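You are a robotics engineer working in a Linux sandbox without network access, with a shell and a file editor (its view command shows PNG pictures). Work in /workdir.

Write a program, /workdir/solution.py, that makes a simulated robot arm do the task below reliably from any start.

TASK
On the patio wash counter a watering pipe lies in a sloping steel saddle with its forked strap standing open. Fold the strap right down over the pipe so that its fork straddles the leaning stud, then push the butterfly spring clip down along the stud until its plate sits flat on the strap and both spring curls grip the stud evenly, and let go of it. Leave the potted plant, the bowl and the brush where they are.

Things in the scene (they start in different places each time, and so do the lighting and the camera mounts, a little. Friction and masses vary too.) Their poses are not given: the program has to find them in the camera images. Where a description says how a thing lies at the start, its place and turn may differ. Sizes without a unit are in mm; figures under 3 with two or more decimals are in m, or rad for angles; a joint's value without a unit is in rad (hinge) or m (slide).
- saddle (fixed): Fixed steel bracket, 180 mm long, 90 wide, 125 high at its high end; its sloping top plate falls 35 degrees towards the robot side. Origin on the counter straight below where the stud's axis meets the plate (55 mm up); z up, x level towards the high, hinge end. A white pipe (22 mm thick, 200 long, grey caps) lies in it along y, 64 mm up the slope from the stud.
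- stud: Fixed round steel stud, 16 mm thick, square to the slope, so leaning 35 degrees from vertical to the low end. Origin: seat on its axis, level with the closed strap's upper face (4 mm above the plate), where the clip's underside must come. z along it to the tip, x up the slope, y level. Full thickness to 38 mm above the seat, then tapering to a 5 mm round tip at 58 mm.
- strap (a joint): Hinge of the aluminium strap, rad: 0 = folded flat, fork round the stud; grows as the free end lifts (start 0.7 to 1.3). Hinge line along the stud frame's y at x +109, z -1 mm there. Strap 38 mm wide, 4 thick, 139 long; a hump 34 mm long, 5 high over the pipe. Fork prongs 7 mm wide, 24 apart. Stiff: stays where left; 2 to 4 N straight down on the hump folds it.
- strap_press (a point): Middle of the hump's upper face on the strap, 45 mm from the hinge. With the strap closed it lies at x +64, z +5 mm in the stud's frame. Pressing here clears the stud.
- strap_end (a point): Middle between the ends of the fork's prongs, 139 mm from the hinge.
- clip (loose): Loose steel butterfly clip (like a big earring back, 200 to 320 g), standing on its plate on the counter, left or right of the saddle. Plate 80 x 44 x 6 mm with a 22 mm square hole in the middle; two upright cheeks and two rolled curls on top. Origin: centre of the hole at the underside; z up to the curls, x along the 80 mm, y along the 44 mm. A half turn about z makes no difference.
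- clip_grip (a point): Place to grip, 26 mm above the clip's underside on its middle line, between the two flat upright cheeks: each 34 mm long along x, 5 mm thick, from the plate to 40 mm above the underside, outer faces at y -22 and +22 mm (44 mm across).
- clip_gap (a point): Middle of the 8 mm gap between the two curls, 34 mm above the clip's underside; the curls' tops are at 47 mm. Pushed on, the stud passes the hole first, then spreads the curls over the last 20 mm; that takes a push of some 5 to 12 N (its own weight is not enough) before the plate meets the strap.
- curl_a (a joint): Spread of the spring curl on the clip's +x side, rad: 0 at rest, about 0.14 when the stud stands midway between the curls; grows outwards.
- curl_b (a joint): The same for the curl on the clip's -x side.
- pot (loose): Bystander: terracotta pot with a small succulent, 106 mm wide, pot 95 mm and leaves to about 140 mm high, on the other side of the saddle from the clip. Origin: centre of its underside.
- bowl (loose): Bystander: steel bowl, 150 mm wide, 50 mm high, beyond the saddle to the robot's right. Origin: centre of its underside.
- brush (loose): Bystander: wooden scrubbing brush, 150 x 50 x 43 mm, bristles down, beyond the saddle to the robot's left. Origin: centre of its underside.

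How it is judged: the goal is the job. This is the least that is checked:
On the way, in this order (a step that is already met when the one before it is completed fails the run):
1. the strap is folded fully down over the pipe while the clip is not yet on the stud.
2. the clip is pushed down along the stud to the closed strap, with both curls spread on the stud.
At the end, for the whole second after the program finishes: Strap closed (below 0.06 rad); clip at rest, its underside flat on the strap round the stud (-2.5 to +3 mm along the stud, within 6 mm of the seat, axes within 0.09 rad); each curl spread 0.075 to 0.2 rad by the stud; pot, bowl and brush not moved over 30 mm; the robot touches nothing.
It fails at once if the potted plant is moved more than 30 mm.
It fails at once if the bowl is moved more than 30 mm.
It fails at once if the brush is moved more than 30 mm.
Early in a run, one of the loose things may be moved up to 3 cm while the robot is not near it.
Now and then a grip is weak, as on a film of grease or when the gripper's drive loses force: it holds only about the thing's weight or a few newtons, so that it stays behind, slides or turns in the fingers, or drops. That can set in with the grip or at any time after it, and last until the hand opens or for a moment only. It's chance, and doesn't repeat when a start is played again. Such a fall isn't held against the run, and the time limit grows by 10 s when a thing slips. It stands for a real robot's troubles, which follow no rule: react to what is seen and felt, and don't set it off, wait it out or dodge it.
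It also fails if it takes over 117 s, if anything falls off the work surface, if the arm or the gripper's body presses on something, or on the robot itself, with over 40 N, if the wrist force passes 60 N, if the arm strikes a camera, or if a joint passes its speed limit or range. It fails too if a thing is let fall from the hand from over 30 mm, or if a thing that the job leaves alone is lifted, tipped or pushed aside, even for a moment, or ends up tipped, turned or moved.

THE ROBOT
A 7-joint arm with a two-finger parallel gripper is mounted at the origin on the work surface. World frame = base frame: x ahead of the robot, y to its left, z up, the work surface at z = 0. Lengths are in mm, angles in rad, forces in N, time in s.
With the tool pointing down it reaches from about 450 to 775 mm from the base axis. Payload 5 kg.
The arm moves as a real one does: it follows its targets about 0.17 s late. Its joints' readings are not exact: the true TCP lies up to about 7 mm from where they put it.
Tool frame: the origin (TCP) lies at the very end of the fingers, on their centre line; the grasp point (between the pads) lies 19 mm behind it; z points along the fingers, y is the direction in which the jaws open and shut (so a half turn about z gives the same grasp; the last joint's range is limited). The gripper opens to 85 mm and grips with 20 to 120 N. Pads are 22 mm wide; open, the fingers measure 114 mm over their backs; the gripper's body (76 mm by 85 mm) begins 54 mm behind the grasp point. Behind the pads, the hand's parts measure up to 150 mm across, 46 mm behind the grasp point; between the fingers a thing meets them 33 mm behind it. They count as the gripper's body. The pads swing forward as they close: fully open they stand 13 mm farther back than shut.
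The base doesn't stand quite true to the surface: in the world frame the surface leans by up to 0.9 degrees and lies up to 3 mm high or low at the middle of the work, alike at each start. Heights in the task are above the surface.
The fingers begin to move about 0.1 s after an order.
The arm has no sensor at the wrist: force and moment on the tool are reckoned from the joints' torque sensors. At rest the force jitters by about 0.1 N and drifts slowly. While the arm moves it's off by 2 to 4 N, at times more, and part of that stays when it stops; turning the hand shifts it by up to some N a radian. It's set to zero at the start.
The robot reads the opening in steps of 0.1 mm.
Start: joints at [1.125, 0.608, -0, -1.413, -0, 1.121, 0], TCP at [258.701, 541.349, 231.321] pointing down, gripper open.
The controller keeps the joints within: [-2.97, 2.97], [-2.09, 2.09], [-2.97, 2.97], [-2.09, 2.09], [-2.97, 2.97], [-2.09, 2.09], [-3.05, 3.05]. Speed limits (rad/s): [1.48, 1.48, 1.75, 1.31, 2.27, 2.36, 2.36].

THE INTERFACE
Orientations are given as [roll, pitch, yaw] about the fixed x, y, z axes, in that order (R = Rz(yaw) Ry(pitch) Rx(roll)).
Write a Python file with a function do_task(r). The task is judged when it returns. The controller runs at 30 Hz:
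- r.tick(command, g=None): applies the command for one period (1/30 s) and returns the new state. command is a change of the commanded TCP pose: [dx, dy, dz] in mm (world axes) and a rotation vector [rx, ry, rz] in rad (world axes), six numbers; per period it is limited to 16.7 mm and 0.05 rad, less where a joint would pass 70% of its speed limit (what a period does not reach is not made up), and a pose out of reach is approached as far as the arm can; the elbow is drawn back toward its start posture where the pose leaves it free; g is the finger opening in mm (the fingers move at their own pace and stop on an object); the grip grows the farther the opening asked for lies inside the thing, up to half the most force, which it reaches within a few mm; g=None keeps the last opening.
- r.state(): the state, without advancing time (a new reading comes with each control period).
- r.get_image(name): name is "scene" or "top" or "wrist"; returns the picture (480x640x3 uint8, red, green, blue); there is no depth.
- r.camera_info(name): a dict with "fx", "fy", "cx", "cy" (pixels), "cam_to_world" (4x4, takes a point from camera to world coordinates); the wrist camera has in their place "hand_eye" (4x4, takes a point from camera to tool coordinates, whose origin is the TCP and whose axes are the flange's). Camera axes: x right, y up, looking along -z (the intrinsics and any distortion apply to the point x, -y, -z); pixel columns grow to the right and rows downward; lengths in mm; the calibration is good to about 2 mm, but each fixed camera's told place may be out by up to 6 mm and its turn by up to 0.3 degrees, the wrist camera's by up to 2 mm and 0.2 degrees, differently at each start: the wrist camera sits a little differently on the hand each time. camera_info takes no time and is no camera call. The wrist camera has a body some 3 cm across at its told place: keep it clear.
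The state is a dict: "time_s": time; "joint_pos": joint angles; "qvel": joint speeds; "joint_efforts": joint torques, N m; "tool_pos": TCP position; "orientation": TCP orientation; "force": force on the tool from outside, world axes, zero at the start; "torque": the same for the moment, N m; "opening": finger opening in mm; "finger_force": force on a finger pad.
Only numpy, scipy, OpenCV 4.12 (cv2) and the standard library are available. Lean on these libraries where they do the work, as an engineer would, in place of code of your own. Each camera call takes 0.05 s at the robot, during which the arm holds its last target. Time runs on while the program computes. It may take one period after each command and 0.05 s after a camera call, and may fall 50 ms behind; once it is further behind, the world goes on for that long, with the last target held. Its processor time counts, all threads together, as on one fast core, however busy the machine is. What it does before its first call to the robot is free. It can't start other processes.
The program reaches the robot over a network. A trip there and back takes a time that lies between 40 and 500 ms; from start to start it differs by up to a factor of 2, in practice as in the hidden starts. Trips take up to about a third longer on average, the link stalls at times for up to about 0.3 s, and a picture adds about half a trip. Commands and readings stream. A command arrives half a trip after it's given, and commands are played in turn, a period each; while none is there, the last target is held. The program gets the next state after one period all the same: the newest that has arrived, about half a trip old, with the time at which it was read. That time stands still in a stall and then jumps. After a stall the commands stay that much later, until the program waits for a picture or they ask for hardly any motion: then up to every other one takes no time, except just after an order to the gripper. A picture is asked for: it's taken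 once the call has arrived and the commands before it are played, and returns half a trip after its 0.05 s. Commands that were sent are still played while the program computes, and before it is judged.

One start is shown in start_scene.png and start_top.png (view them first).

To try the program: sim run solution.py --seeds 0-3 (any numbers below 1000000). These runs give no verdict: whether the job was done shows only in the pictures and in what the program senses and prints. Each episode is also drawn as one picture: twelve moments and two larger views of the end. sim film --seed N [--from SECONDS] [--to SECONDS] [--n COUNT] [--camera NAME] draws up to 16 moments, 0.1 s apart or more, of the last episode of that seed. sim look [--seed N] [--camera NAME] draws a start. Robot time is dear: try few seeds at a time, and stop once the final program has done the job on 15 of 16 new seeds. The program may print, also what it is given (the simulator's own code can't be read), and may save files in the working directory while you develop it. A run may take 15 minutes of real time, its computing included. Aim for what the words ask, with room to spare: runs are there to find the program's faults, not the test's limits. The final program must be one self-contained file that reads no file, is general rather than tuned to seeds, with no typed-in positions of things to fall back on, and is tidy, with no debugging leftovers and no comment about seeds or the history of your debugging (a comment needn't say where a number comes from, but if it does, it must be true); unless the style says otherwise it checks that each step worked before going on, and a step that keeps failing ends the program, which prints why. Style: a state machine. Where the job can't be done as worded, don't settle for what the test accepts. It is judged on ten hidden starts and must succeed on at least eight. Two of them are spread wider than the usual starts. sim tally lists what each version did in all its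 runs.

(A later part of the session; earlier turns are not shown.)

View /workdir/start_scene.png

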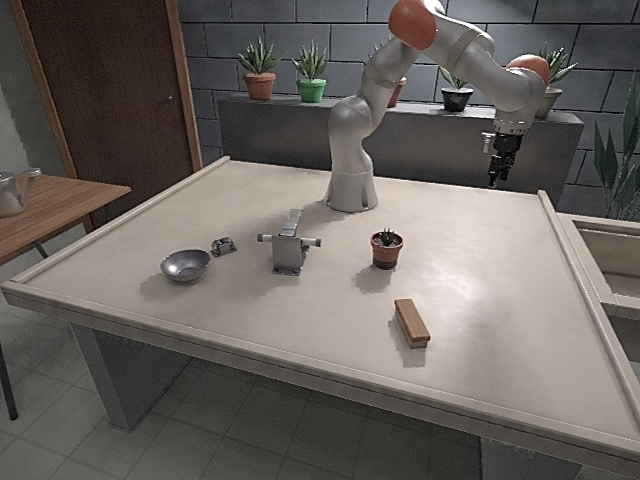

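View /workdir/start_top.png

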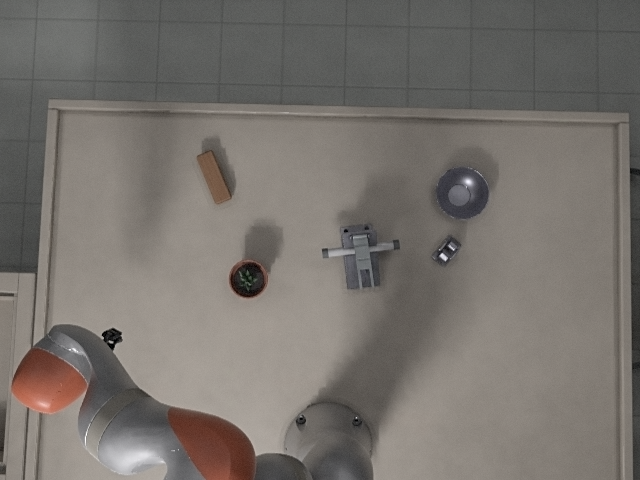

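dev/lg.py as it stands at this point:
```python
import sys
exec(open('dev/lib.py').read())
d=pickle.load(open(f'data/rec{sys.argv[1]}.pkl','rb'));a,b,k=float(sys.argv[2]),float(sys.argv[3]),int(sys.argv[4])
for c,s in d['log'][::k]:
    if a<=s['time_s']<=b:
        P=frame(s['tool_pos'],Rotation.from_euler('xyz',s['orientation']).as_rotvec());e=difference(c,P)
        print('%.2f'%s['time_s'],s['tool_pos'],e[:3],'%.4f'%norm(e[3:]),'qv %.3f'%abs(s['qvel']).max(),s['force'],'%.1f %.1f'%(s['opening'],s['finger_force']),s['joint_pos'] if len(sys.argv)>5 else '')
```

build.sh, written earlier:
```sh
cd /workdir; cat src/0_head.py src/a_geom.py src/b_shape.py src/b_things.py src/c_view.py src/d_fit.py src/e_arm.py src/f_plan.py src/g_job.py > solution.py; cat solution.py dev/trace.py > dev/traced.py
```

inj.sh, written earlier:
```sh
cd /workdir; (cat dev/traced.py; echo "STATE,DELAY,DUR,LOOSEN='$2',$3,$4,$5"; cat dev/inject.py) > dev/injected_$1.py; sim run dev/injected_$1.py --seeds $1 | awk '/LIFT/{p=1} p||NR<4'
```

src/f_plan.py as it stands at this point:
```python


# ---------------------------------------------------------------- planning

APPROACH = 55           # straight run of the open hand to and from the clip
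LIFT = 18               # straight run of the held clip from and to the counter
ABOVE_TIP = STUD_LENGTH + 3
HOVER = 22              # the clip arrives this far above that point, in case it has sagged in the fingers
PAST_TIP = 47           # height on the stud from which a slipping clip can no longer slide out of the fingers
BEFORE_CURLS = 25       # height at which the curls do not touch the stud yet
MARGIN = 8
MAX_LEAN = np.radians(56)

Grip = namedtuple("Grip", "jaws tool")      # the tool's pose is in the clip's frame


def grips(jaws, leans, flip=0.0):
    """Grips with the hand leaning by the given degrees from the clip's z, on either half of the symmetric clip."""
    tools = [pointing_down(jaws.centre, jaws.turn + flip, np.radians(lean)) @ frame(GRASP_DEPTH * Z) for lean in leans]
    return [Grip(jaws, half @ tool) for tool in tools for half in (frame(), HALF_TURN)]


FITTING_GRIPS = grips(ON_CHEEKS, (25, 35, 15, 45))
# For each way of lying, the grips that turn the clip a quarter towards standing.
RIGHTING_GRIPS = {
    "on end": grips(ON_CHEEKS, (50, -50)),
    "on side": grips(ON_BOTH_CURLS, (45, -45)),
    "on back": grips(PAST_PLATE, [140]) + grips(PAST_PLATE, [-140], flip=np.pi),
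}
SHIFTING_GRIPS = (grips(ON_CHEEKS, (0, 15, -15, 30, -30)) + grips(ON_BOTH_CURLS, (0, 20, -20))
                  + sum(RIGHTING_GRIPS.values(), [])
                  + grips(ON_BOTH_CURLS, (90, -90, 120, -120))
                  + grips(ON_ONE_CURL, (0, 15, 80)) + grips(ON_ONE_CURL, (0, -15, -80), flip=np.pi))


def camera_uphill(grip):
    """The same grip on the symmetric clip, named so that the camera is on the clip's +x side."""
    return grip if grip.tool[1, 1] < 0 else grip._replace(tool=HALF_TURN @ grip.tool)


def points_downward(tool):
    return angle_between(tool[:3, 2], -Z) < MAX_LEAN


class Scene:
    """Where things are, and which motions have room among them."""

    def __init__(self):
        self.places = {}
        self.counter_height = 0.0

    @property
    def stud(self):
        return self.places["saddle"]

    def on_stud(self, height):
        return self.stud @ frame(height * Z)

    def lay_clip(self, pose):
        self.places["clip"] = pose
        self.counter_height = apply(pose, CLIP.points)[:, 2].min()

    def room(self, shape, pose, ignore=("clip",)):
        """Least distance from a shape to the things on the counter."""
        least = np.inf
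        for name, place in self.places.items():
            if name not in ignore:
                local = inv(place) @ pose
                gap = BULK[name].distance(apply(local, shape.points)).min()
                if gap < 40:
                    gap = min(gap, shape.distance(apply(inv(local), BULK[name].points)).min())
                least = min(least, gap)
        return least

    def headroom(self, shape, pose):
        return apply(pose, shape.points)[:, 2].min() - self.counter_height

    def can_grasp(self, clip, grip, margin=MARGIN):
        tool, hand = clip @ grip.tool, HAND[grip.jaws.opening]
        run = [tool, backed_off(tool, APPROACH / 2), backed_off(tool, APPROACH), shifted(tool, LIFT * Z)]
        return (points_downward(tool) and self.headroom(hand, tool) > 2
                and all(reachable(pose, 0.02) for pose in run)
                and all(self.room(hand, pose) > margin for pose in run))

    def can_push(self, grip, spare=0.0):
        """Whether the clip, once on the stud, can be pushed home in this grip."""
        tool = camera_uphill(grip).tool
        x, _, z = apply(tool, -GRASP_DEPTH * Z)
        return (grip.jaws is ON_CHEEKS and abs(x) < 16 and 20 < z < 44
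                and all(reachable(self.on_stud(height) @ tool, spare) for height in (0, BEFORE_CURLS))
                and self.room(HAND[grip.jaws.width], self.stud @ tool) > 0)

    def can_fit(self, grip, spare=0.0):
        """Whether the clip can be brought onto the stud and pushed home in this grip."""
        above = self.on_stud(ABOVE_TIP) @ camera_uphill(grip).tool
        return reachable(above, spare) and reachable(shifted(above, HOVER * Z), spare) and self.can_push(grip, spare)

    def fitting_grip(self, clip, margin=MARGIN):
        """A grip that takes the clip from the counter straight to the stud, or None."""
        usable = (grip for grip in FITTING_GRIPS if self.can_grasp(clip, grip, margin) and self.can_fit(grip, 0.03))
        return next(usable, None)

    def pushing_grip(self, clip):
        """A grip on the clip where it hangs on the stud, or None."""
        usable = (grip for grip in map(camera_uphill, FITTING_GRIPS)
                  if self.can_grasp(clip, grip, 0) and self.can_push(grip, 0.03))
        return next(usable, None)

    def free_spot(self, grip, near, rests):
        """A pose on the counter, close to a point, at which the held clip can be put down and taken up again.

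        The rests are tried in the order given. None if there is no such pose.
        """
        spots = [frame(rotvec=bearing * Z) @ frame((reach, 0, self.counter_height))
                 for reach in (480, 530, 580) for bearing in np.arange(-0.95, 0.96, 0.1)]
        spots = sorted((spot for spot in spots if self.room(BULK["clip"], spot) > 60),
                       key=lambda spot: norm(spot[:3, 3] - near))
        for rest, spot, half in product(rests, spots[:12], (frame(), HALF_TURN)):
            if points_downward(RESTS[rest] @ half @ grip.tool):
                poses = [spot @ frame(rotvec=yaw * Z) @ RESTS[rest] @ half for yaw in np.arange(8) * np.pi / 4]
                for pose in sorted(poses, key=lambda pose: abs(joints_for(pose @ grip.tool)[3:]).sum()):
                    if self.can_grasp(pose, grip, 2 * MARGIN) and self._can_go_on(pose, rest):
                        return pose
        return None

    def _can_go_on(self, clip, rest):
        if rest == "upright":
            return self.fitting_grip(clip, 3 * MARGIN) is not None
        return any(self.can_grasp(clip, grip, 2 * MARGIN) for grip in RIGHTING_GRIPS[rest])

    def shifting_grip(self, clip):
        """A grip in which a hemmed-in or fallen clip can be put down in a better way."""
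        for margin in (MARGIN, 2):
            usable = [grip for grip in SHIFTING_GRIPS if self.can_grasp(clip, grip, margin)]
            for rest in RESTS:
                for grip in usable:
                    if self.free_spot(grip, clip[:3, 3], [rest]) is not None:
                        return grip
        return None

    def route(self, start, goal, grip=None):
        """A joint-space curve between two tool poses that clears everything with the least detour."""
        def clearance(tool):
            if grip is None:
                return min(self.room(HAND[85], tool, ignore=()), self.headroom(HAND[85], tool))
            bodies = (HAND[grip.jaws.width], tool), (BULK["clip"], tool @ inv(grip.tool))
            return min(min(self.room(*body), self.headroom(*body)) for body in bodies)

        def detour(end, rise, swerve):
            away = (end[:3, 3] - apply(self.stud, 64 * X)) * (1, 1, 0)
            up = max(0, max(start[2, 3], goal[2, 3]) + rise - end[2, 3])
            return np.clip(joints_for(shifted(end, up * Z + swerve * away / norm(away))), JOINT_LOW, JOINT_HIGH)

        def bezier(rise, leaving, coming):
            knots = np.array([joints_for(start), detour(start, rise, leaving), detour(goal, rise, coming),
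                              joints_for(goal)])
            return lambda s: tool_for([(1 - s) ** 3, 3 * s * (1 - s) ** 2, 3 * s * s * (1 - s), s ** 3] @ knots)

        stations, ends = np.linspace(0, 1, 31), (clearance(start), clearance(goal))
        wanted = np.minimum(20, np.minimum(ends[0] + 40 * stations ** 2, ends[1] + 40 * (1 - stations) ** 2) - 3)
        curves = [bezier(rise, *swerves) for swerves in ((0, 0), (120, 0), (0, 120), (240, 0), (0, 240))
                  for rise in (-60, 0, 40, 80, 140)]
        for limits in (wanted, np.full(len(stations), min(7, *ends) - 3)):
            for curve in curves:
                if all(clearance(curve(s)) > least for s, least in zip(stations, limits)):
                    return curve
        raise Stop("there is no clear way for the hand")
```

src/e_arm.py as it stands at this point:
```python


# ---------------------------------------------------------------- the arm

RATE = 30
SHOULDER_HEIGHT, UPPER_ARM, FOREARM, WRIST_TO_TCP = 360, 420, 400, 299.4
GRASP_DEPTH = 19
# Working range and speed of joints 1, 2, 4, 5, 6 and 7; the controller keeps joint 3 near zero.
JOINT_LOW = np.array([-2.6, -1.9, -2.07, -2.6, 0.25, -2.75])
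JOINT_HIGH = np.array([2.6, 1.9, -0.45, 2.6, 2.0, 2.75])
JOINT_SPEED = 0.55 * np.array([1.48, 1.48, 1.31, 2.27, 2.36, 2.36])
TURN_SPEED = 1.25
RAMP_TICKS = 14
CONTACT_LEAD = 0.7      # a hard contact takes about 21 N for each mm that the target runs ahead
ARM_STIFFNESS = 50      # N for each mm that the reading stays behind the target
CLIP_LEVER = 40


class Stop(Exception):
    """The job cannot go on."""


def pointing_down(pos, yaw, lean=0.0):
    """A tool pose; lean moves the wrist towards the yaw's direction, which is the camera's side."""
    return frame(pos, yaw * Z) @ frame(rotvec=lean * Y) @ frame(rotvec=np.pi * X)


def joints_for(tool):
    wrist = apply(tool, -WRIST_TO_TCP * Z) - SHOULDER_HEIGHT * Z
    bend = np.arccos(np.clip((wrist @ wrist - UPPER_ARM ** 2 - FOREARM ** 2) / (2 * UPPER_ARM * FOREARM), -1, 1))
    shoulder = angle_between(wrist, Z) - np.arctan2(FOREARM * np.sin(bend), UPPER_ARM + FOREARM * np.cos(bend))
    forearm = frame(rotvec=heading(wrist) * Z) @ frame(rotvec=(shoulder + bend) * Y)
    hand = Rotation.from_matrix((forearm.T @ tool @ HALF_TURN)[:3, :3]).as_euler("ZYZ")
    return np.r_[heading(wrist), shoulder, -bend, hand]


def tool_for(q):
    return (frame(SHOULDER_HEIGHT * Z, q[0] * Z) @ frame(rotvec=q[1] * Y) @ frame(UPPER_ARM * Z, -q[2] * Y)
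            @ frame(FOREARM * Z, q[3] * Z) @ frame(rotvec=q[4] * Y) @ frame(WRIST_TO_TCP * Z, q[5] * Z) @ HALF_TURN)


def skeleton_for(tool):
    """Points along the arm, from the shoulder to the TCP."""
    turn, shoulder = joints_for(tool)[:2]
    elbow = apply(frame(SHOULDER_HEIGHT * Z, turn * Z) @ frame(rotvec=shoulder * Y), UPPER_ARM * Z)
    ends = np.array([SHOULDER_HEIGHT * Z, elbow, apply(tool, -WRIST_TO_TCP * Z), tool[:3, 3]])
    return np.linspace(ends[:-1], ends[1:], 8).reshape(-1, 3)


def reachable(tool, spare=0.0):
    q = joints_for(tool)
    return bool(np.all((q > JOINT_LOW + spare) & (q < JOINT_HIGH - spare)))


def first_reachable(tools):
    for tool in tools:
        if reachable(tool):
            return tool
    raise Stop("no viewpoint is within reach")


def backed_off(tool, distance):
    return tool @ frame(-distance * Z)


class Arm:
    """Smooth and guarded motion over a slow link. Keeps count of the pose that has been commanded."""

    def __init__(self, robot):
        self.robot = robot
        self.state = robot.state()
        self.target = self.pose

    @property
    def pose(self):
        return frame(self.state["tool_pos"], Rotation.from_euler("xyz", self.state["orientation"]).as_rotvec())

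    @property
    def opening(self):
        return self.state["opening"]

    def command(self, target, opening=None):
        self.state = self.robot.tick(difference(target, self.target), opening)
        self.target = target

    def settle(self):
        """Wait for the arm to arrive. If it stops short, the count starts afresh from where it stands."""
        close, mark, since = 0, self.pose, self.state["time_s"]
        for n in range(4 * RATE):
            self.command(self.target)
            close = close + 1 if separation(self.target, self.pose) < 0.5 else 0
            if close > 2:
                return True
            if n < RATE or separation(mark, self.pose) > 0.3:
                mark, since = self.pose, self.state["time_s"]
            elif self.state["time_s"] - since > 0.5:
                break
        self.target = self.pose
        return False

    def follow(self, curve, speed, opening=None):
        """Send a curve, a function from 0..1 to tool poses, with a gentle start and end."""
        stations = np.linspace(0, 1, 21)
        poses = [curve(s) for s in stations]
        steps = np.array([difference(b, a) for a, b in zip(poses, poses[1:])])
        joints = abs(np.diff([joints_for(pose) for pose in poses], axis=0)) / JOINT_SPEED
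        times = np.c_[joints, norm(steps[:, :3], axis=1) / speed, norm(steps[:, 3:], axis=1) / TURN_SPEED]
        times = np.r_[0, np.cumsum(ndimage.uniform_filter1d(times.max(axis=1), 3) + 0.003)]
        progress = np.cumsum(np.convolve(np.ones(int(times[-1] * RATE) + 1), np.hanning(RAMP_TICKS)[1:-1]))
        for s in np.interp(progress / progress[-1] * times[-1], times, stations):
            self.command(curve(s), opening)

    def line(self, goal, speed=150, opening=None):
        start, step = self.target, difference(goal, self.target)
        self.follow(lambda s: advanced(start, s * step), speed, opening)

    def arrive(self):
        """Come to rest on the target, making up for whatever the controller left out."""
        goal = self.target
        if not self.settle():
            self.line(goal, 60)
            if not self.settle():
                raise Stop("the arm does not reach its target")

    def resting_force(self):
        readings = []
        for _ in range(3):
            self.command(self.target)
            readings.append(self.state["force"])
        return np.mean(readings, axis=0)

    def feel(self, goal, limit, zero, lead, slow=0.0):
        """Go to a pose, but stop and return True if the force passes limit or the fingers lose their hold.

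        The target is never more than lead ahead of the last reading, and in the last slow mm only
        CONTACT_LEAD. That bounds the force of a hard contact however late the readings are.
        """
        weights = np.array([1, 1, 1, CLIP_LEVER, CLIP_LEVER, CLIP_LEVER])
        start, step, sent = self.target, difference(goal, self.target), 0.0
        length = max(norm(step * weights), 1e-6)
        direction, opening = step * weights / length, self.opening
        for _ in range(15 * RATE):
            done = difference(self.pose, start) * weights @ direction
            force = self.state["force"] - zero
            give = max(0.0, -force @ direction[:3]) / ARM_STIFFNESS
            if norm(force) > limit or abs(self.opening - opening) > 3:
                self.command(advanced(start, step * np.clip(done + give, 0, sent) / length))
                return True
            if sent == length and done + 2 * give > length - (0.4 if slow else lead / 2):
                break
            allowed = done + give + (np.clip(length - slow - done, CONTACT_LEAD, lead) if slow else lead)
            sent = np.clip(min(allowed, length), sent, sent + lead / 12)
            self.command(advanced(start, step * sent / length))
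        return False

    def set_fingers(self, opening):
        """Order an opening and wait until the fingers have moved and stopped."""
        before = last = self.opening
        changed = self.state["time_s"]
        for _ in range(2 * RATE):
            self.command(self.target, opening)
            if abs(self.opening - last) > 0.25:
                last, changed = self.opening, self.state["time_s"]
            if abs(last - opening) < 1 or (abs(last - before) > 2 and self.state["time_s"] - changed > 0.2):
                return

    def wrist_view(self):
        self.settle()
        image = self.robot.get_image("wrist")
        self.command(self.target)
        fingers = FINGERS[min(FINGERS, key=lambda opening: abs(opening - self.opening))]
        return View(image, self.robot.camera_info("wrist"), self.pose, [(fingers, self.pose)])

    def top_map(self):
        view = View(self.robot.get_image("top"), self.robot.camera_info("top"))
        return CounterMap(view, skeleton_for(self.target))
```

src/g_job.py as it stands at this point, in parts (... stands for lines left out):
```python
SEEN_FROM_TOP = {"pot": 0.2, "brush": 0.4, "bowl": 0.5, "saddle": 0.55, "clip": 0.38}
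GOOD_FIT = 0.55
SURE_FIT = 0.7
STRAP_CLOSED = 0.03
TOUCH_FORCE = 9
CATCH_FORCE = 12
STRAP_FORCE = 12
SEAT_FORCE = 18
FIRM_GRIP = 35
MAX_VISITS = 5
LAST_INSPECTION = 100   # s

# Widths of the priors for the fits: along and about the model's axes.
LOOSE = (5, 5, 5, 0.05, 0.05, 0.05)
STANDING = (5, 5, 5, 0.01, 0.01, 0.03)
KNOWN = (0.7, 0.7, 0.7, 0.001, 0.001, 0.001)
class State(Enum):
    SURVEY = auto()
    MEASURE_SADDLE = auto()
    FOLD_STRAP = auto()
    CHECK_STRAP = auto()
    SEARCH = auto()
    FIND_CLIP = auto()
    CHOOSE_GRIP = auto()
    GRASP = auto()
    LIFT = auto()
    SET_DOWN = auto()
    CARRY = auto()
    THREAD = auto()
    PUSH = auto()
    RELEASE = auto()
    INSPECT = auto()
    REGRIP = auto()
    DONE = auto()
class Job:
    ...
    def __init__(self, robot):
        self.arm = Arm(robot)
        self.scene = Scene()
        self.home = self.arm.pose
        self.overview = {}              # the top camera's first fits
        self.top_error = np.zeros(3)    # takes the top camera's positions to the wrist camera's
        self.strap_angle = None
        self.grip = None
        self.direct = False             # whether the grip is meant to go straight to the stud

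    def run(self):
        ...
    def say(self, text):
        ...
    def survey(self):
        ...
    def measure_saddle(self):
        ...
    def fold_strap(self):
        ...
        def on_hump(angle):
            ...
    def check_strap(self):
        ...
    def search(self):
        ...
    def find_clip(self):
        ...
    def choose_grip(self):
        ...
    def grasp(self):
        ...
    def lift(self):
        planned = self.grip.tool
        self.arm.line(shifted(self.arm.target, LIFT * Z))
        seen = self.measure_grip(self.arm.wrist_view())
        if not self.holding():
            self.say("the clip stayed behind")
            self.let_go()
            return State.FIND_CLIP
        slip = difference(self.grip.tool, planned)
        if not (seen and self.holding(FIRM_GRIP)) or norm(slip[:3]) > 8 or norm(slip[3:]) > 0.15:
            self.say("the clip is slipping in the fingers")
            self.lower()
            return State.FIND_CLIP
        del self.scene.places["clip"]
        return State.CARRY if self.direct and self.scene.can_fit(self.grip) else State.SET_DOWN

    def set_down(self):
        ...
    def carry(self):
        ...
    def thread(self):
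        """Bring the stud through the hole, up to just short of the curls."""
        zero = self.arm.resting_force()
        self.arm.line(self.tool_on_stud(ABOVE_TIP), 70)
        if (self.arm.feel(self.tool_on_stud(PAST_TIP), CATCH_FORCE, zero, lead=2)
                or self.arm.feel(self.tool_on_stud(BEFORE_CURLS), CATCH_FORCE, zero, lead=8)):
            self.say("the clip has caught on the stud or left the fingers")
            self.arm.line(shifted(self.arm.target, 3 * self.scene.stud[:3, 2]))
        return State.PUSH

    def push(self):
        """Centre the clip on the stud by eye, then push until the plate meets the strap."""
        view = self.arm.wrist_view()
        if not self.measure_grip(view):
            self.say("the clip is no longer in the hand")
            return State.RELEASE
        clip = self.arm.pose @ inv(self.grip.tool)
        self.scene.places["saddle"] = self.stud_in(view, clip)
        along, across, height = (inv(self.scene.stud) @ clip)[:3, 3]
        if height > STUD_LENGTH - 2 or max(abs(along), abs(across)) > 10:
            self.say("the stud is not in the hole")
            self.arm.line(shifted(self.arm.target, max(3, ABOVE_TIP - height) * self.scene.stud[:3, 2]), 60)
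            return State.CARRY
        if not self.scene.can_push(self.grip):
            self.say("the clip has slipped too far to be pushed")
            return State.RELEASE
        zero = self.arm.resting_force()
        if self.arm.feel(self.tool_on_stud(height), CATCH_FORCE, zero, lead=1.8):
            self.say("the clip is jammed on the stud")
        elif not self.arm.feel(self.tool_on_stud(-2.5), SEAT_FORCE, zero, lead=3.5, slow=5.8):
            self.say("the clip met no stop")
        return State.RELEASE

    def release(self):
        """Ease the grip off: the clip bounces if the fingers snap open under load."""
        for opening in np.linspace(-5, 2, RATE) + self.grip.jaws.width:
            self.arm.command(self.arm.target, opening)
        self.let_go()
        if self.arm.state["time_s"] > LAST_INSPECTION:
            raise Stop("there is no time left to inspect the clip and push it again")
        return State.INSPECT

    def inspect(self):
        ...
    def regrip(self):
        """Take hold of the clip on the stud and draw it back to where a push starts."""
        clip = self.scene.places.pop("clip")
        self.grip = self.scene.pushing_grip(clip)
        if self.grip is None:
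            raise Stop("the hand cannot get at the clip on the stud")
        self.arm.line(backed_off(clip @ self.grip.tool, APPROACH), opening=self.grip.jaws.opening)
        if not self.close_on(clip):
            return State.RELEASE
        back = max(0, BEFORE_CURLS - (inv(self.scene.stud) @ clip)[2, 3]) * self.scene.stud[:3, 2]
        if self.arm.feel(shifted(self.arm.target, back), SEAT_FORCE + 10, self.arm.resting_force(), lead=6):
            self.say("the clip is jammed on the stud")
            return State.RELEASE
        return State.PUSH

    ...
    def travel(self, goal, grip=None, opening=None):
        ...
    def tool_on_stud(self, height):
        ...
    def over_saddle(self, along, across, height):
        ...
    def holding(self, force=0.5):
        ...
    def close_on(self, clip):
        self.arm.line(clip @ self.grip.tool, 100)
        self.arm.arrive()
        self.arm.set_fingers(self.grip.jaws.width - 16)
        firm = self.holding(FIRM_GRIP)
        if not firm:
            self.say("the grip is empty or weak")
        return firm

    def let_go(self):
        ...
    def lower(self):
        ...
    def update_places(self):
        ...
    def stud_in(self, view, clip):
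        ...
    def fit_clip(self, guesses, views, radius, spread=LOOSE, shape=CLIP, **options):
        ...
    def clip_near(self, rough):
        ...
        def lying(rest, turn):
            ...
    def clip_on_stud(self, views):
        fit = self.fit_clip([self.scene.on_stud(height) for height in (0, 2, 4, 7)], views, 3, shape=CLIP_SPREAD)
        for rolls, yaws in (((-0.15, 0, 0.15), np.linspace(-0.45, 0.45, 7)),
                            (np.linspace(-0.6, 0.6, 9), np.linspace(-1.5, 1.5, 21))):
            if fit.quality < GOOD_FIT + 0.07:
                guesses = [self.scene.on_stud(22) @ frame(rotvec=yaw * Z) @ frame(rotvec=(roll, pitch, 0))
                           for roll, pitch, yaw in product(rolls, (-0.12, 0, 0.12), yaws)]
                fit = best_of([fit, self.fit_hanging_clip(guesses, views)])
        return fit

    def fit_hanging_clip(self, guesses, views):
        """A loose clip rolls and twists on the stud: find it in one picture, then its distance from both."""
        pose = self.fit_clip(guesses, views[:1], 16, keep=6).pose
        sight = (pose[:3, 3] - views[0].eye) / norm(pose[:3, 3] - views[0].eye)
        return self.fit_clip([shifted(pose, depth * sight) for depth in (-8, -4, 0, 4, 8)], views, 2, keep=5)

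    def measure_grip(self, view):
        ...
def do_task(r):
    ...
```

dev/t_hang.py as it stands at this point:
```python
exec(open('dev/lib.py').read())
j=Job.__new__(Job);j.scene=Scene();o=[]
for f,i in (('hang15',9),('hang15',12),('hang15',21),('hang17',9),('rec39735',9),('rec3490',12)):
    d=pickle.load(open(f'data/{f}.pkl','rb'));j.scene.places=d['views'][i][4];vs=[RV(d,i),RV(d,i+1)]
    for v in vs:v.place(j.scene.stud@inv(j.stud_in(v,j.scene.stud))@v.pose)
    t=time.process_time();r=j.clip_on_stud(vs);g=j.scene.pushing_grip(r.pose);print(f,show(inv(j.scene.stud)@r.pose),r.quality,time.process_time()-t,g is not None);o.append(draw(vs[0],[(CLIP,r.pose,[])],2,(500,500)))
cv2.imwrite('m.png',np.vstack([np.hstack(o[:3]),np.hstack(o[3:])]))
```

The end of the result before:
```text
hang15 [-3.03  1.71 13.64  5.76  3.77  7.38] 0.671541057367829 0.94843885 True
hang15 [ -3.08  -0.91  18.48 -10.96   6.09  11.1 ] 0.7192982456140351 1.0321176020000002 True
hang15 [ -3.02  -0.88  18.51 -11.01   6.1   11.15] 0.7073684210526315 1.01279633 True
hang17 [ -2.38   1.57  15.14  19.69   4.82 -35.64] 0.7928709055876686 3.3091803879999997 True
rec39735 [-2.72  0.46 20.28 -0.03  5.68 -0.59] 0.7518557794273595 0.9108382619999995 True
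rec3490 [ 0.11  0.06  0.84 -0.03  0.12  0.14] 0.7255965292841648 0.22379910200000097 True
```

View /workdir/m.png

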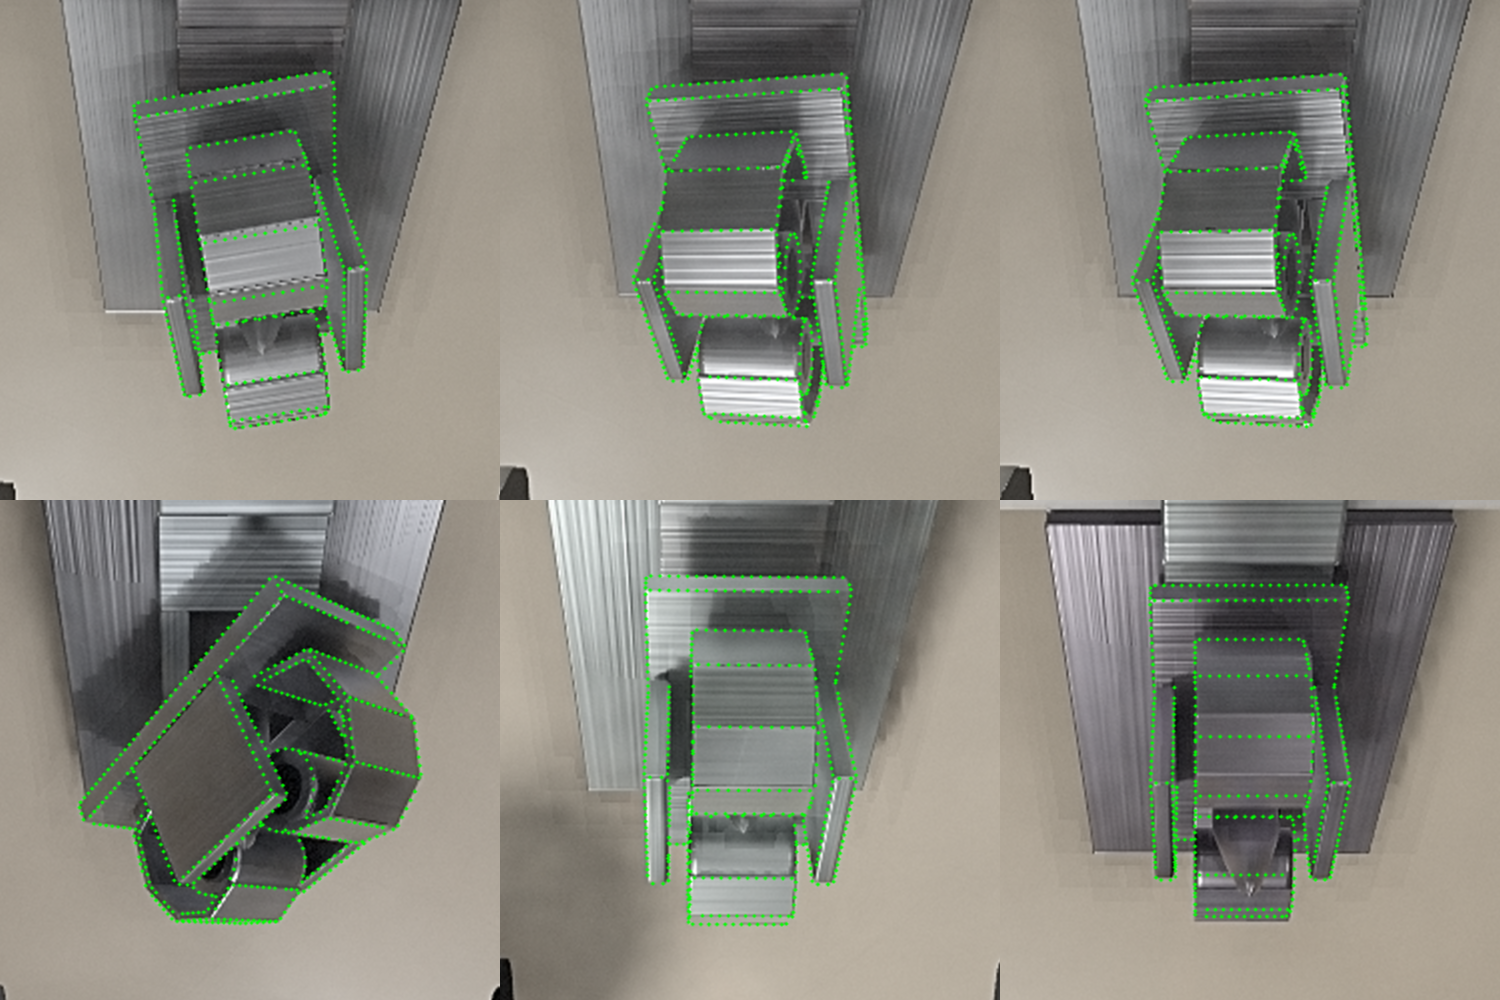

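```bash
cd /workdir; python3 - <<'E'
exec(open('dev/sub.py').read())
between('src/f_plan.py','        tool = camera_uphill(grip).tool\n        x, _, z','    def fitting_grip','''        tool = camera_uphill(grip).tool
        return (all(reachable(self.on_stud(height) @ tool, spare) for height in (0, BEFORE_CURLS))
                and self.room(HAND[grip.jaws.width], self.stud @ tool) > 0)

    def can_fit(self, grip, spare=0.0):
        """Whether the clip is held well enough to be brought onto the stud and pushed home."""
        tool = camera_uphill(grip).tool
        x, _, z = apply(tool, -GRASP_DEPTH * Z)
        above = self.on_stud(ABOVE_TIP) @ tool
        return (abs(x) < 16 and 20 < z < 44 and reachable(above, spare)
                and reachable(shifted(above, HOVER * Z), spare) and self.can_push(grip, spare))

''')
sub('src/e_arm.py',('CLIP_LEVER = 40\n','TURN_LEVER = 15         # mm that a turn of one radian counts for in a guarded move\n'),('CLIP_LEVER','TURN_LEVER'))
between('src/g_job.py','        zero = self.arm.resting_force()\n        if self.arm.feel(self.tool_on_stud(height)','    def release','''        if self.arm.feel(self.tool_on_stud(height), JAM_FORCE, self.arm.resting_force(), lead=1.5):
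            self.say("the clip is jammed on the stud")
            return State.RELEASE
        self.arm.settle()
        if not self.arm.feel(self.tool_on_stud(-2.5), SEAT_FORCE, self.arm.resting_force(), lead=3.5, slow=5.8):
            self.say("the clip met no stop")
        return State.RELEASE

''')
between('src/g_job.py','        back = max(0, BEFORE','            self.say("the clip is jammed','''        back = (self.scene.on_stud(BEFORE_CURLS + 3) - clip)[:3, 3]
        if self.arm.feel(shifted(self.arm.target, back), JAM_FORCE, self.arm.resting_force(), lead=4):
''')
sub('src/g_job.py',('FIRM_GRIP = 35','JAM_FORCE = 26\nFIRM_GRIP = 35'),
('        self.strap_angle = None\n','        self.camera_error = 0.0         # how far off the middle of the jaws the wrist camera sees a held clip\n        self.strap_angle = None\n'),
('self.arm.line(clip @ self.grip.tool, 100)','self.arm.line(clip @ self.grip.tool @ frame(-self.camera_error * Y), 100)'),
('''        del self.scene.places["clip"]
        return State.CARRY if''','''        del self.scene.places["clip"]
        self.camera_error = apply(inv(self.grip.tool) @ planned, -GRASP_DEPTH * Z)[1]
        return State.CARRY if'''),
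('self.scene.on_stud(22) @','self.scene.on_stud(19) @'))
E
sh build.sh; sh dev/inj.sh 15 thread 0.2 0.12 45.5 | awk '/THREAD/{p=1} p||NR<3' | grep -v SADDLE; sh dev/inj.sh 17 thread 0.05 0.07 44.8| awk '/THREAD/{p=1} p||NR<3'| grep -v SADDLE; sh dev/inj.sh 18 thread 3 0.4 46| awk '/THREAD/{p=1} p||NR<3'| grep -v SADDLE
```

```text
seed 15: ran (70.77 s, 2.78 s of it while the program computed)
  peaks (forces smoothed over 0.04 s; joint_speed as a share of its limit): {'wrist_N': 33.23, 'joint_speed': 0.36}
     34.1 s  THREAD
           feel True left 30.94 slow 0.0 [-0.42 -0.38  2.27] before 2.4 ff 0.0
     35.0 s  the clip has caught on the stud or left the fingers
     35.5 s  PUSH
     36.8 s  the clip is no longer in the hand
     36.8 s  RELEASE
     39.3 s  INSPECT
           9 CLIP_SPREAD [507.07 100.8   59.24   2.13 -35.5  -20.23] q 0.27
           9 CLIP [494.57 102.38  72.15  -3.21 -29.97  -6.27] q 0.71
           9 CLIP [493.9  102.59  72.08  -3.17 -28.38  -6.07] q 0.76
     43.7 s  the clip is 20.1 mm above its seat, tilted 0.135 rad, with its gap 0.6, -0.5 mm off the stud
     43.7 s  REGRIP
           feel False left 1.94 slow 0.0 [ 0.5  -1.92 -3.1 ] before 5.5 ff 65.7
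     50.1 s  PUSH
           11 CLIP [490.36 101.75  79.53  -3.05 -28.22  -6.21] q 0.78
           feel False left 0.39 slow 0.0 [-0.26  1.53 -0.32] before 4.1 ff 65.4
           feel True left 2.75 slow 5.8 [-8.15  3.58 18.79] before 11.2 ff 67.6
     62.0 s  RELEASE
     64.5 s  INSPECT
           12 CLIP_SPREAD [505.17  96.29  57.15  -0.04 -34.87 -20.53] q 0.73
     68.9 s  the clip is 0.5 mm above its seat, tilted 0.007 rad, with its gap -0.3, 0.2 mm off the stud
     68.9 s  done: the strap is closed and the clip is seated
    rec 26949
seed 15 drawn, picture: /workdir/pics/film_35_15.png
1 run
seed 17: ran (51.0 s, 2.21 s of it while the program computed)
  peaks (forces smoothed over 0.04 s; joint_speed as a share of its limit): {'wrist_N': 22.98, 'joint_speed': 0.52}
     28.0 s  THREAD
           feel True left 10.40 slow 0.0 [-3.17 -0.3  14.56] before 14.9 ff 62.6
     30.5 s  the clip has caught on the stud or left the fingers
     30.9 s  PUSH
           8 CLIP [566.   -96.74 105.88  -0.66 -38.81  -5.25] q 0.35
           8 CLIP [ 572.11 -100.49   89.46    1.58  -51.77   -5.94] q 0.58
           feel False left 0.74 slow 0.0 [-2.23  2.68 -0.65] before 4.3 ff 62.1
           feel True left 5.63 slow 5.8 [-1.65 -1.23 18.83] before 15.4 ff 67.7
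     43.0 s  RELEASE
     45.4 s  INSPECT
           9 CLIP_SPREAD [ 594.4  -102.83   58.69    0.04  -34.05   -5.87] q 0.64
     49.2 s  the clip is -0.0 mm above its seat, tilted 0.029 rad, with its gap -0.8, 0.3 mm off the stud
     49.2 s  done: the strap is closed and the clip is seated
    rec 818
seed 17 drawn, picture: /workdir/pics/film_36_17.png
1 run
seed 18: ran (104.09 s, 17.63 s of it while the program computed)
  peaks (forces smoothed over 0.04 s; joint_speed as a share of its limit): {'wrist_N': 21.35, 'joint_speed': 0.51}
     31.9 s  THREAD
           feel True left 7.08 slow 0.0 [-1.81  4.49 11.88] before 12.8 ff 59.1
     36.1 s  the clip has caught on the stud or left the fingers
     36.5 s  PUSH
     37.8 s  the clip is no longer in the hand
     37.8 s  RELEASE
     40.4 s  INSPECT
           9 CLIP_SPREAD [549.73  12.05  59.55  -0.82 -36.2  -18.01] q 0.32
           9 CLIP [554.93  14.66  65.55  -6.46 -29.02 -20.06] q 0.35
           9 CLIP [554.84  14.7   62.67  -6.   -30.24 -20.43] q 0.29
           9 CLIP [554.93  14.66  65.55  -6.46 -29.02 -20.06] q 0.35
           9 CLIP [554.84  14.7   62.67  -6.   -30.24 -20.43] q 0.29
     44.9 s  the clip is not on the stud
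     44.9 s  SEARCH
     49.6 s  the clip is not on the counter
     52.5 s  INSPECT
           12 CLIP_SPREAD [549.44  11.98  60.56  -1.02 -35.81 -17.68] q 0.34
           12 CLIP [555.22  14.64  64.61  -6.02 -29.22 -20.33] q 0.35
           12 CLIP [553.92  14.98  62.31  -6.26 -29.21 -20.29] q 0.28
           12 CLIP [555.22  14.64  64.62  -6.03 -29.22 -20.32] q 0.35
           12 CLIP [553.71  15.14  62.38  -6.16 -28.83 -20.41] q 0.27
     57.1 s  the clip is not on the stud
     57.1 s  SEARCH
     62.1 s  the clip is not on the counter
     64.9 s  INSPECT
           15 CLIP_SPREAD [549.42  11.89  60.82  -1.19 -35.83 -17.54] q 0.34
           15 CLIP [555.26  14.71  64.82  -6.02 -29.16 -20.33] q 0.35
           15 CLIP [553.79  15.44  62.42  -5.74 -28.95 -20.69] q 0.27
           15 CLIP [555.26  14.71  64.82  -6.02 -29.16 -20.33] q 0.35
           15 CLIP [553.79  15.44  62.42  -5.74 -28.95 -20.69] q 0.27
     69.5 s  the clip is not on the stud
     69.5 s  SEARCH
     74.5 s  the clip is not on the counter
     77.3 s  INSPECT
           18 CLIP_SPREAD [549.74  12.11  59.35  -0.76 -36.15 -18.01] q 0.32
           18 CLIP [549.69  18.98  71.18  -6.81 -41.9  -18.86] q 0.37
           18 CLIP [549.67  18.97  71.89  -7.03 -41.9  -18.66] q 0.29
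           18 CLIP [536.09  29.05  78.62  66.98 -32.33 -76.94] q 0.32
           18 CLIP [537.23  23.27  77.35  67.62 -39.22 -77.32] q 0.40
     82.0 s  the clip is not on the stud
     82.0 s  SEARCH
     87.1 s  the clip is not on the counter
     90.0 s  INSPECT
           21 CLIP_SPREAD [549.53  11.87  60.65  -1.14 -35.99 -17.63] q 0.34
           21 CLIP [555.27  14.6   64.73  -6.09 -29.51 -20.26] q 0.35
           21 CLIP [555.03  14.04  57.9   -6.02 -30.91 -20.52] q 0.28
           21 CLIP [555.27  14.6   64.73  -6.09 -29.51 -20.26] q 0.35
           21 CLIP [554.84  15.01  67.6   -6.36 -28.98 -20.  ] q 0.28
     94.7 s  the clip is not on the stud
     94.7 s  SEARCH
     99.5 s  the clip is not on the counter
    102.3 s  stopped in INSPECT: no success after 5 tries
    rec 67914
seed 18 drawn, picture: /workdir/pics/film_37_18.png
1 run
```

```bash
cd /workdir; python3 -c "
import pickle,cv2,numpy as np
o=[]
for n,ks in ((67914,(8,9,10)),(818,(8,9,10))):
    d=pickle.load(open(f'data/rec{n}.pkl','rb'));o.append(np.hstack([d['views'][k][0][:,40:600,::-1] for k in ks]))
cv2.imwrite('m.png',np.vstack(o))"; cp data/rec67914.pkl data/hang18.pkl; python3 dev/lg.py 67914 35 40.5 4
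```

View /workdir/m.png

```text
35.12 [504.98  25.57 109.04] [ 1.2  -0.36 -1.52] 0.0003 qv 0.015 [ 2.49 -1.28 -0.4 ] 43.2 61.1 
35.24 [505.18  25.53 108.8 ] [ 1.18 -0.38 -1.54] 0.0002 qv 0.012 [ 3.19 -1.6   0.13] 43.2 61.1 
35.39 [505.42  25.43 108.42] [ 1.19 -0.36 -1.52] 0.0002 qv 0.015 [ 3.48 -1.81  0.27] 43.2 61.1 
35.52 [505.7   25.34 108.08] [ 1.14 -0.36 -1.53] 0.0002 qv 0.009 [ 3.63 -2.26  0.  ] 43.2 61.1 
35.64 [506.06  25.29 107.76] [ 1.06 -0.4  -1.62] 0.0001 qv 0.013 [ 3.73 -0.96  1.64] 46.0 0.3 
35.78 [506.26  25.21 107.41] [ 1.1  -0.4  -1.61] 0.0000 qv 0.014 [ 4.07 -1.02  2.6 ] 46.0 0.0 
35.92 [506.47  25.16 107.09] [ 1.07 -0.42 -1.57] 0.0001 qv 0.015 [ 4.37 -0.99  2.9 ] 46.0 0.0 
36.06 [506.68  25.16 106.79] [ 0.05 -0.14 -0.07] 0.0002 qv 0.015 [2.16 1.51 9.57] 35.2 59.1 
36.17 [506.95  25.14 106.57] [-0.42 -0.05  0.44] 0.0003 qv 0.015 [ 0.81  2.02 11.9 ] 34.8 59.9 
36.30 [507.06  25.11 106.19] [-1.4   0.28  2.1 ] 0.0005 qv 0.019 [-1.89  2.51 14.92] 34.8 63.6 
36.43 [507.15  25.03 105.84] [-2.04  0.55  3.27] 0.0007 qv 0.014 [-4.53  3.22 17.56] 34.8 66.9 
36.58 [507.07  25.08 105.84] [-1.99  0.51  3.31] 0.0009 qv 0.021 [-1.79  2.12 11.79] 34.8 66.3 
36.73 [506.83  25.09 106.78] [-1.75  0.5   2.38] 0.0002 qv 0.017 [ 2.69 -0.73  7.29] 34.6 59.3 
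36.85 [506.26  25.28 107.67] [-1.18  0.31  1.48] 0.0004 qv 0.025 [ 4.87 -1.2   2.89] 33.6 59.6 
36.97 [505.77  25.37 108.68] [-0.69  0.22  0.48] 0.0007 qv 0.020 [ 5.74 -1.76  2.93] 29.6 56.5 
37.12 [505.21  25.57 109.03] [-0.13  0.02  0.12] 0.0002 qv 0.010 [ 8.54 -1.19  2.5 ] 29.3 59.4 
37.93 [505.17  25.62 109.15] [-0.09 -0.03  0.  ] 0.0002 qv 0.002 [ 6.52 -0.38 -0.8 ] 29.1 59.2 
38.08 [505.11  25.63 109.14] [-0.03 -0.04  0.02] 0.0002 qv 0.002 [ 6.45 -0.29 -0.8 ] 29.1 59.2 
38.22 [505.14  25.62 109.14] [-0.06 -0.03  0.01] 0.0002 qv 0.001 [ 6.49 -0.34 -0.77] 29.1 59.2 
38.33 [505.13  25.61 109.15] [-0.05 -0.02  0.01] 0.0002 qv 0.002 [ 6.55 -0.29 -0.8 ] 29.1 59.2 
38.48 [505.08  25.61 109.14] [ 0.   -0.02  0.02] 0.0000 qv 0.003 [ 5.42 -0.37  1.66] 39.2 0.0 
38.61 [505.12  25.64 109.18] [-0.04 -0.05 -0.03] 0.0002 qv 0.002 [ 5.27 -0.4   1.36] 40.4 0.1 
38.75 [505.06  25.61 109.15] [ 0.02 -0.02  0.01] 0.0000 qv 0.004 [ 5.1  -0.58  1.48] 41.4 0.1 
38.88 [505.1   25.62 109.18] [-0.02 -0.03 -0.03] 0.0001 qv 0.002 [ 5.35 -0.63  1.43] 42.3 0.0 
39.00 [505.12  25.61 109.18] [-0.04 -0.02 -0.02] 0.0002 qv 0.003 [ 5.39 -0.57  1.42] 43.2 0.0 
39.13 [505.1   25.6  109.17] [-0.02 -0.01 -0.02] 0.0001 qv 0.002 [ 5.38 -0.63  1.33] 44.0 0.1 
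39.24 [505.06  25.61 109.14] [ 0.02 -0.02  0.01] 0.0001 qv 0.003 [ 5.35 -0.56  1.36] 44.9 0.0 
39.38 [505.08  25.62 109.16] [-0.   -0.03 -0.  ] 0.0000 qv 0.002 [ 5.39 -0.63  1.4 ] 45.9 0.0 
39.55 [505.1   25.61 109.17] [-0.02 -0.02 -0.01] 0.0001 qv 0.002 [ 5.33 -0.43  1.41] 65.1 0.0 
39.67 [505.09  25.63 109.16] [-0.13  0.    0.66] 0.0001 qv 0.002 [ 5.3  -0.37  1.5 ] 68.0 0.0 
39.82 [505.1   25.64 109.18] [-1.43  0.4   7.77] 0.0002 qv 0.002 [ 5.34 -0.4   1.49] 68.0 0.0 
39.94 [505.14  25.6  109.18] [-4.18  1.31 22.83] 0.0002 qv 0.002 [ 5.31 -0.43  1.53] 68.0 0.0 
40.08 [505.1   25.61 109.17] [-7.11  2.24 39.26] 0.0001 qv 0.001 [ 5.37 -0.44  1.52] 68.0 0.0 
40.22 [504.98  25.65 109.56] [-9.11  2.87 50.63] 0.0001 qv 0.024 [ 5.83 -0.45  1.24] 68.0 0.0 
40.34 [504.26  25.84 113.27] [-8.92  2.86 49.89] 0.0002 qv 0.126 [ 4.79 -0.35 -1.46] 68.0 0.0 
40.48 [502.33  26.49 124.34] [-6.94  2.22 38.3 ] 0.0033 qv 0.227 [ 5.24  0.61 -1.69] 68.0 0.0
```

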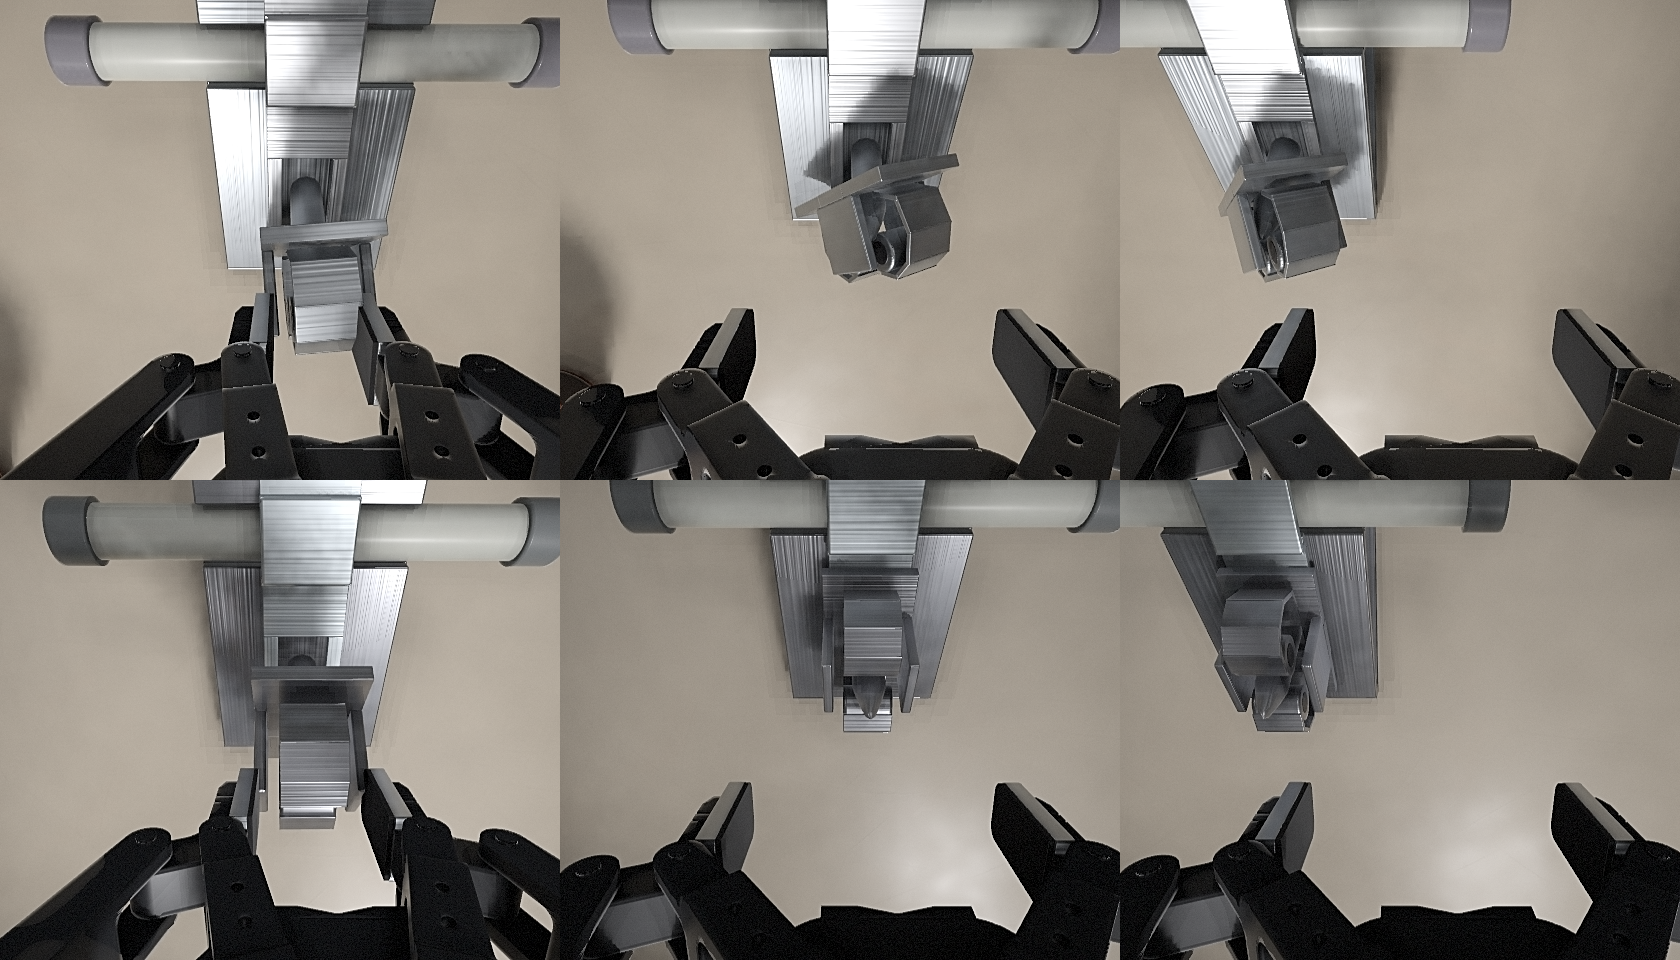

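```bash
cd /workdir; python3 - <<'E'
exec(open('dev/sub.py').read())
between('src/g_job.py','        for rolls, yaws in','    def fit_hanging','''        slightly = product((-0.15, 0, 0.15), (-0.12, 0, 0.12), np.linspace(-0.45, 0.45, 7))
        far = product(np.linspace(-0.45, 0.45, 7), np.linspace(-0.7, 0.35, 8), np.linspace(-1.5, 1.5, 17))
        for turns in (slightly, far):
            if fit.quality < GOOD_FIT + 0.05:
                guesses = [self.scene.on_stud(19 - 25 * min(pitch, 0)) @ frame(rotvec=(roll, pitch, 0))
                           @ frame(rotvec=yaw * Z) for roll, pitch, yaw in turns]
                fit = best_of([fit, self.fit_hanging_clip(guesses, views)])
        return fit

''')
sub('src/f_plan.py',('FITTING_GRIPS = grips(ON_CHEEKS, (25, 35, 15, 45))','FITTING_GRIPS = grips(ON_CHEEKS, (25, 35, 15, 45)) + grips(ON_CHEEKS._replace(centre=(4, 0, 32)), [55])'))
sub('dev/t_hang.py',("('hang15',21)","('hang18',9)"),("('rec3490',12)","('hang18',18)"))
E
sh build.sh; OMP_NUM_THREADS=1 OPENBLAS_NUM_THREADS=1 python3 dev/t_hang.py;  sh dev/inj.sh 18 thread 3 0.4 46| awk '/THREAD/{p=1} p||NR<3'| grep -v SADDLE
```

```text
hang15 [-3.47  1.8  13.88  5.99  5.1   7.11] 0.6746463547334058 0.9209015300000001 True
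hang15 [ -3.07  -0.91  18.48 -10.97   6.09  11.1 ] 0.7179752066115702 0.9420522949999999 True
hang18 [  0.77   1.24  23.6   32.08 -24.69 -32.51] 0.7430939226519337 3.9038127929999997 False
hang17 [ -2.38   1.57  15.15  19.68   4.82 -35.61] 0.7925998052580331 0.9765271809999998 True
rec39735 [-2.73  0.46 20.28 -0.03  5.68 -0.59] 0.750795334040297 0.9311305569999995 True
hang18 [  1.22   1.1   23.98  32.28 -24.41 -33.03] 0.7302904564315352 4.0288807 False
seed 18: ran (81.64 s, 5.52 s of it while the program computed)
  peaks (forces smoothed over 0.04 s; joint_speed as a share of its limit): {'wrist_N': 27.12, 'joint_speed': 0.67}
     31.8 s  THREAD
           feel True left 7.17 slow 0.0 [-3.68  0.06 11.49] before 12.1 ff 59.1
     35.9 s  the clip has caught on the stud or left the fingers
     36.3 s  PUSH
     37.8 s  the clip is no longer in the hand
     37.8 s  RELEASE
     40.3 s  INSPECT
           9 CLIP_SPREAD [549.79  12.58  60.95  -0.44 -35.77 -19.31] q 0.33
           9 CLIP [549.02  -0.93  67.32 -12.93 -26.66  -9.75] q 0.32
           9 CLIP [549.58   0.26  67.82 -11.4  -27.28  -9.83] q 0.28
           9 CLIP [537.17  14.96  78.67 -63.88 -51.09  36.04] q 0.81
           9 CLIP [536.78  14.8   77.29 -64.04 -51.02  36.23] q 0.78
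     44.9 s  the clip is 23.6 mm above its seat, tilted 0.696 rad, with its gap -19.2, 7.0 mm off the stud
     44.9 s  REGRIP
           feel False left 2.55 slow 0.0 [  9.42 -11.32  -0.75] before 14.7 ff 62.6
     54.0 s  PUSH
           11 CLIP [531.58  17.09  77.91 -65.11 -51.58  38.07] q 0.77
           feel False left 1.25 slow 0.0 [-11.2   1.4  -4.2] before 21.5 ff 62.4
           feel True left 4.48 slow 5.8 [-9.07  2.07 17.62] before 7.7 ff 64.7
     72.7 s  RELEASE
     75.2 s  INSPECT
           12 CLIP_SPREAD [548.08  12.2   57.14   0.14 -34.68 -19.14] q 0.72
     79.8 s  the clip is 0.5 mm above its seat, tilted 0.017 rad, with its gap -0.7, 0.2 mm off the stud
     79.8 s  done: the strap is closed and the clip is seated
    rec 67914
seed 18 drawn, picture: /workdir/pics/film_38_18.png
1 run
```

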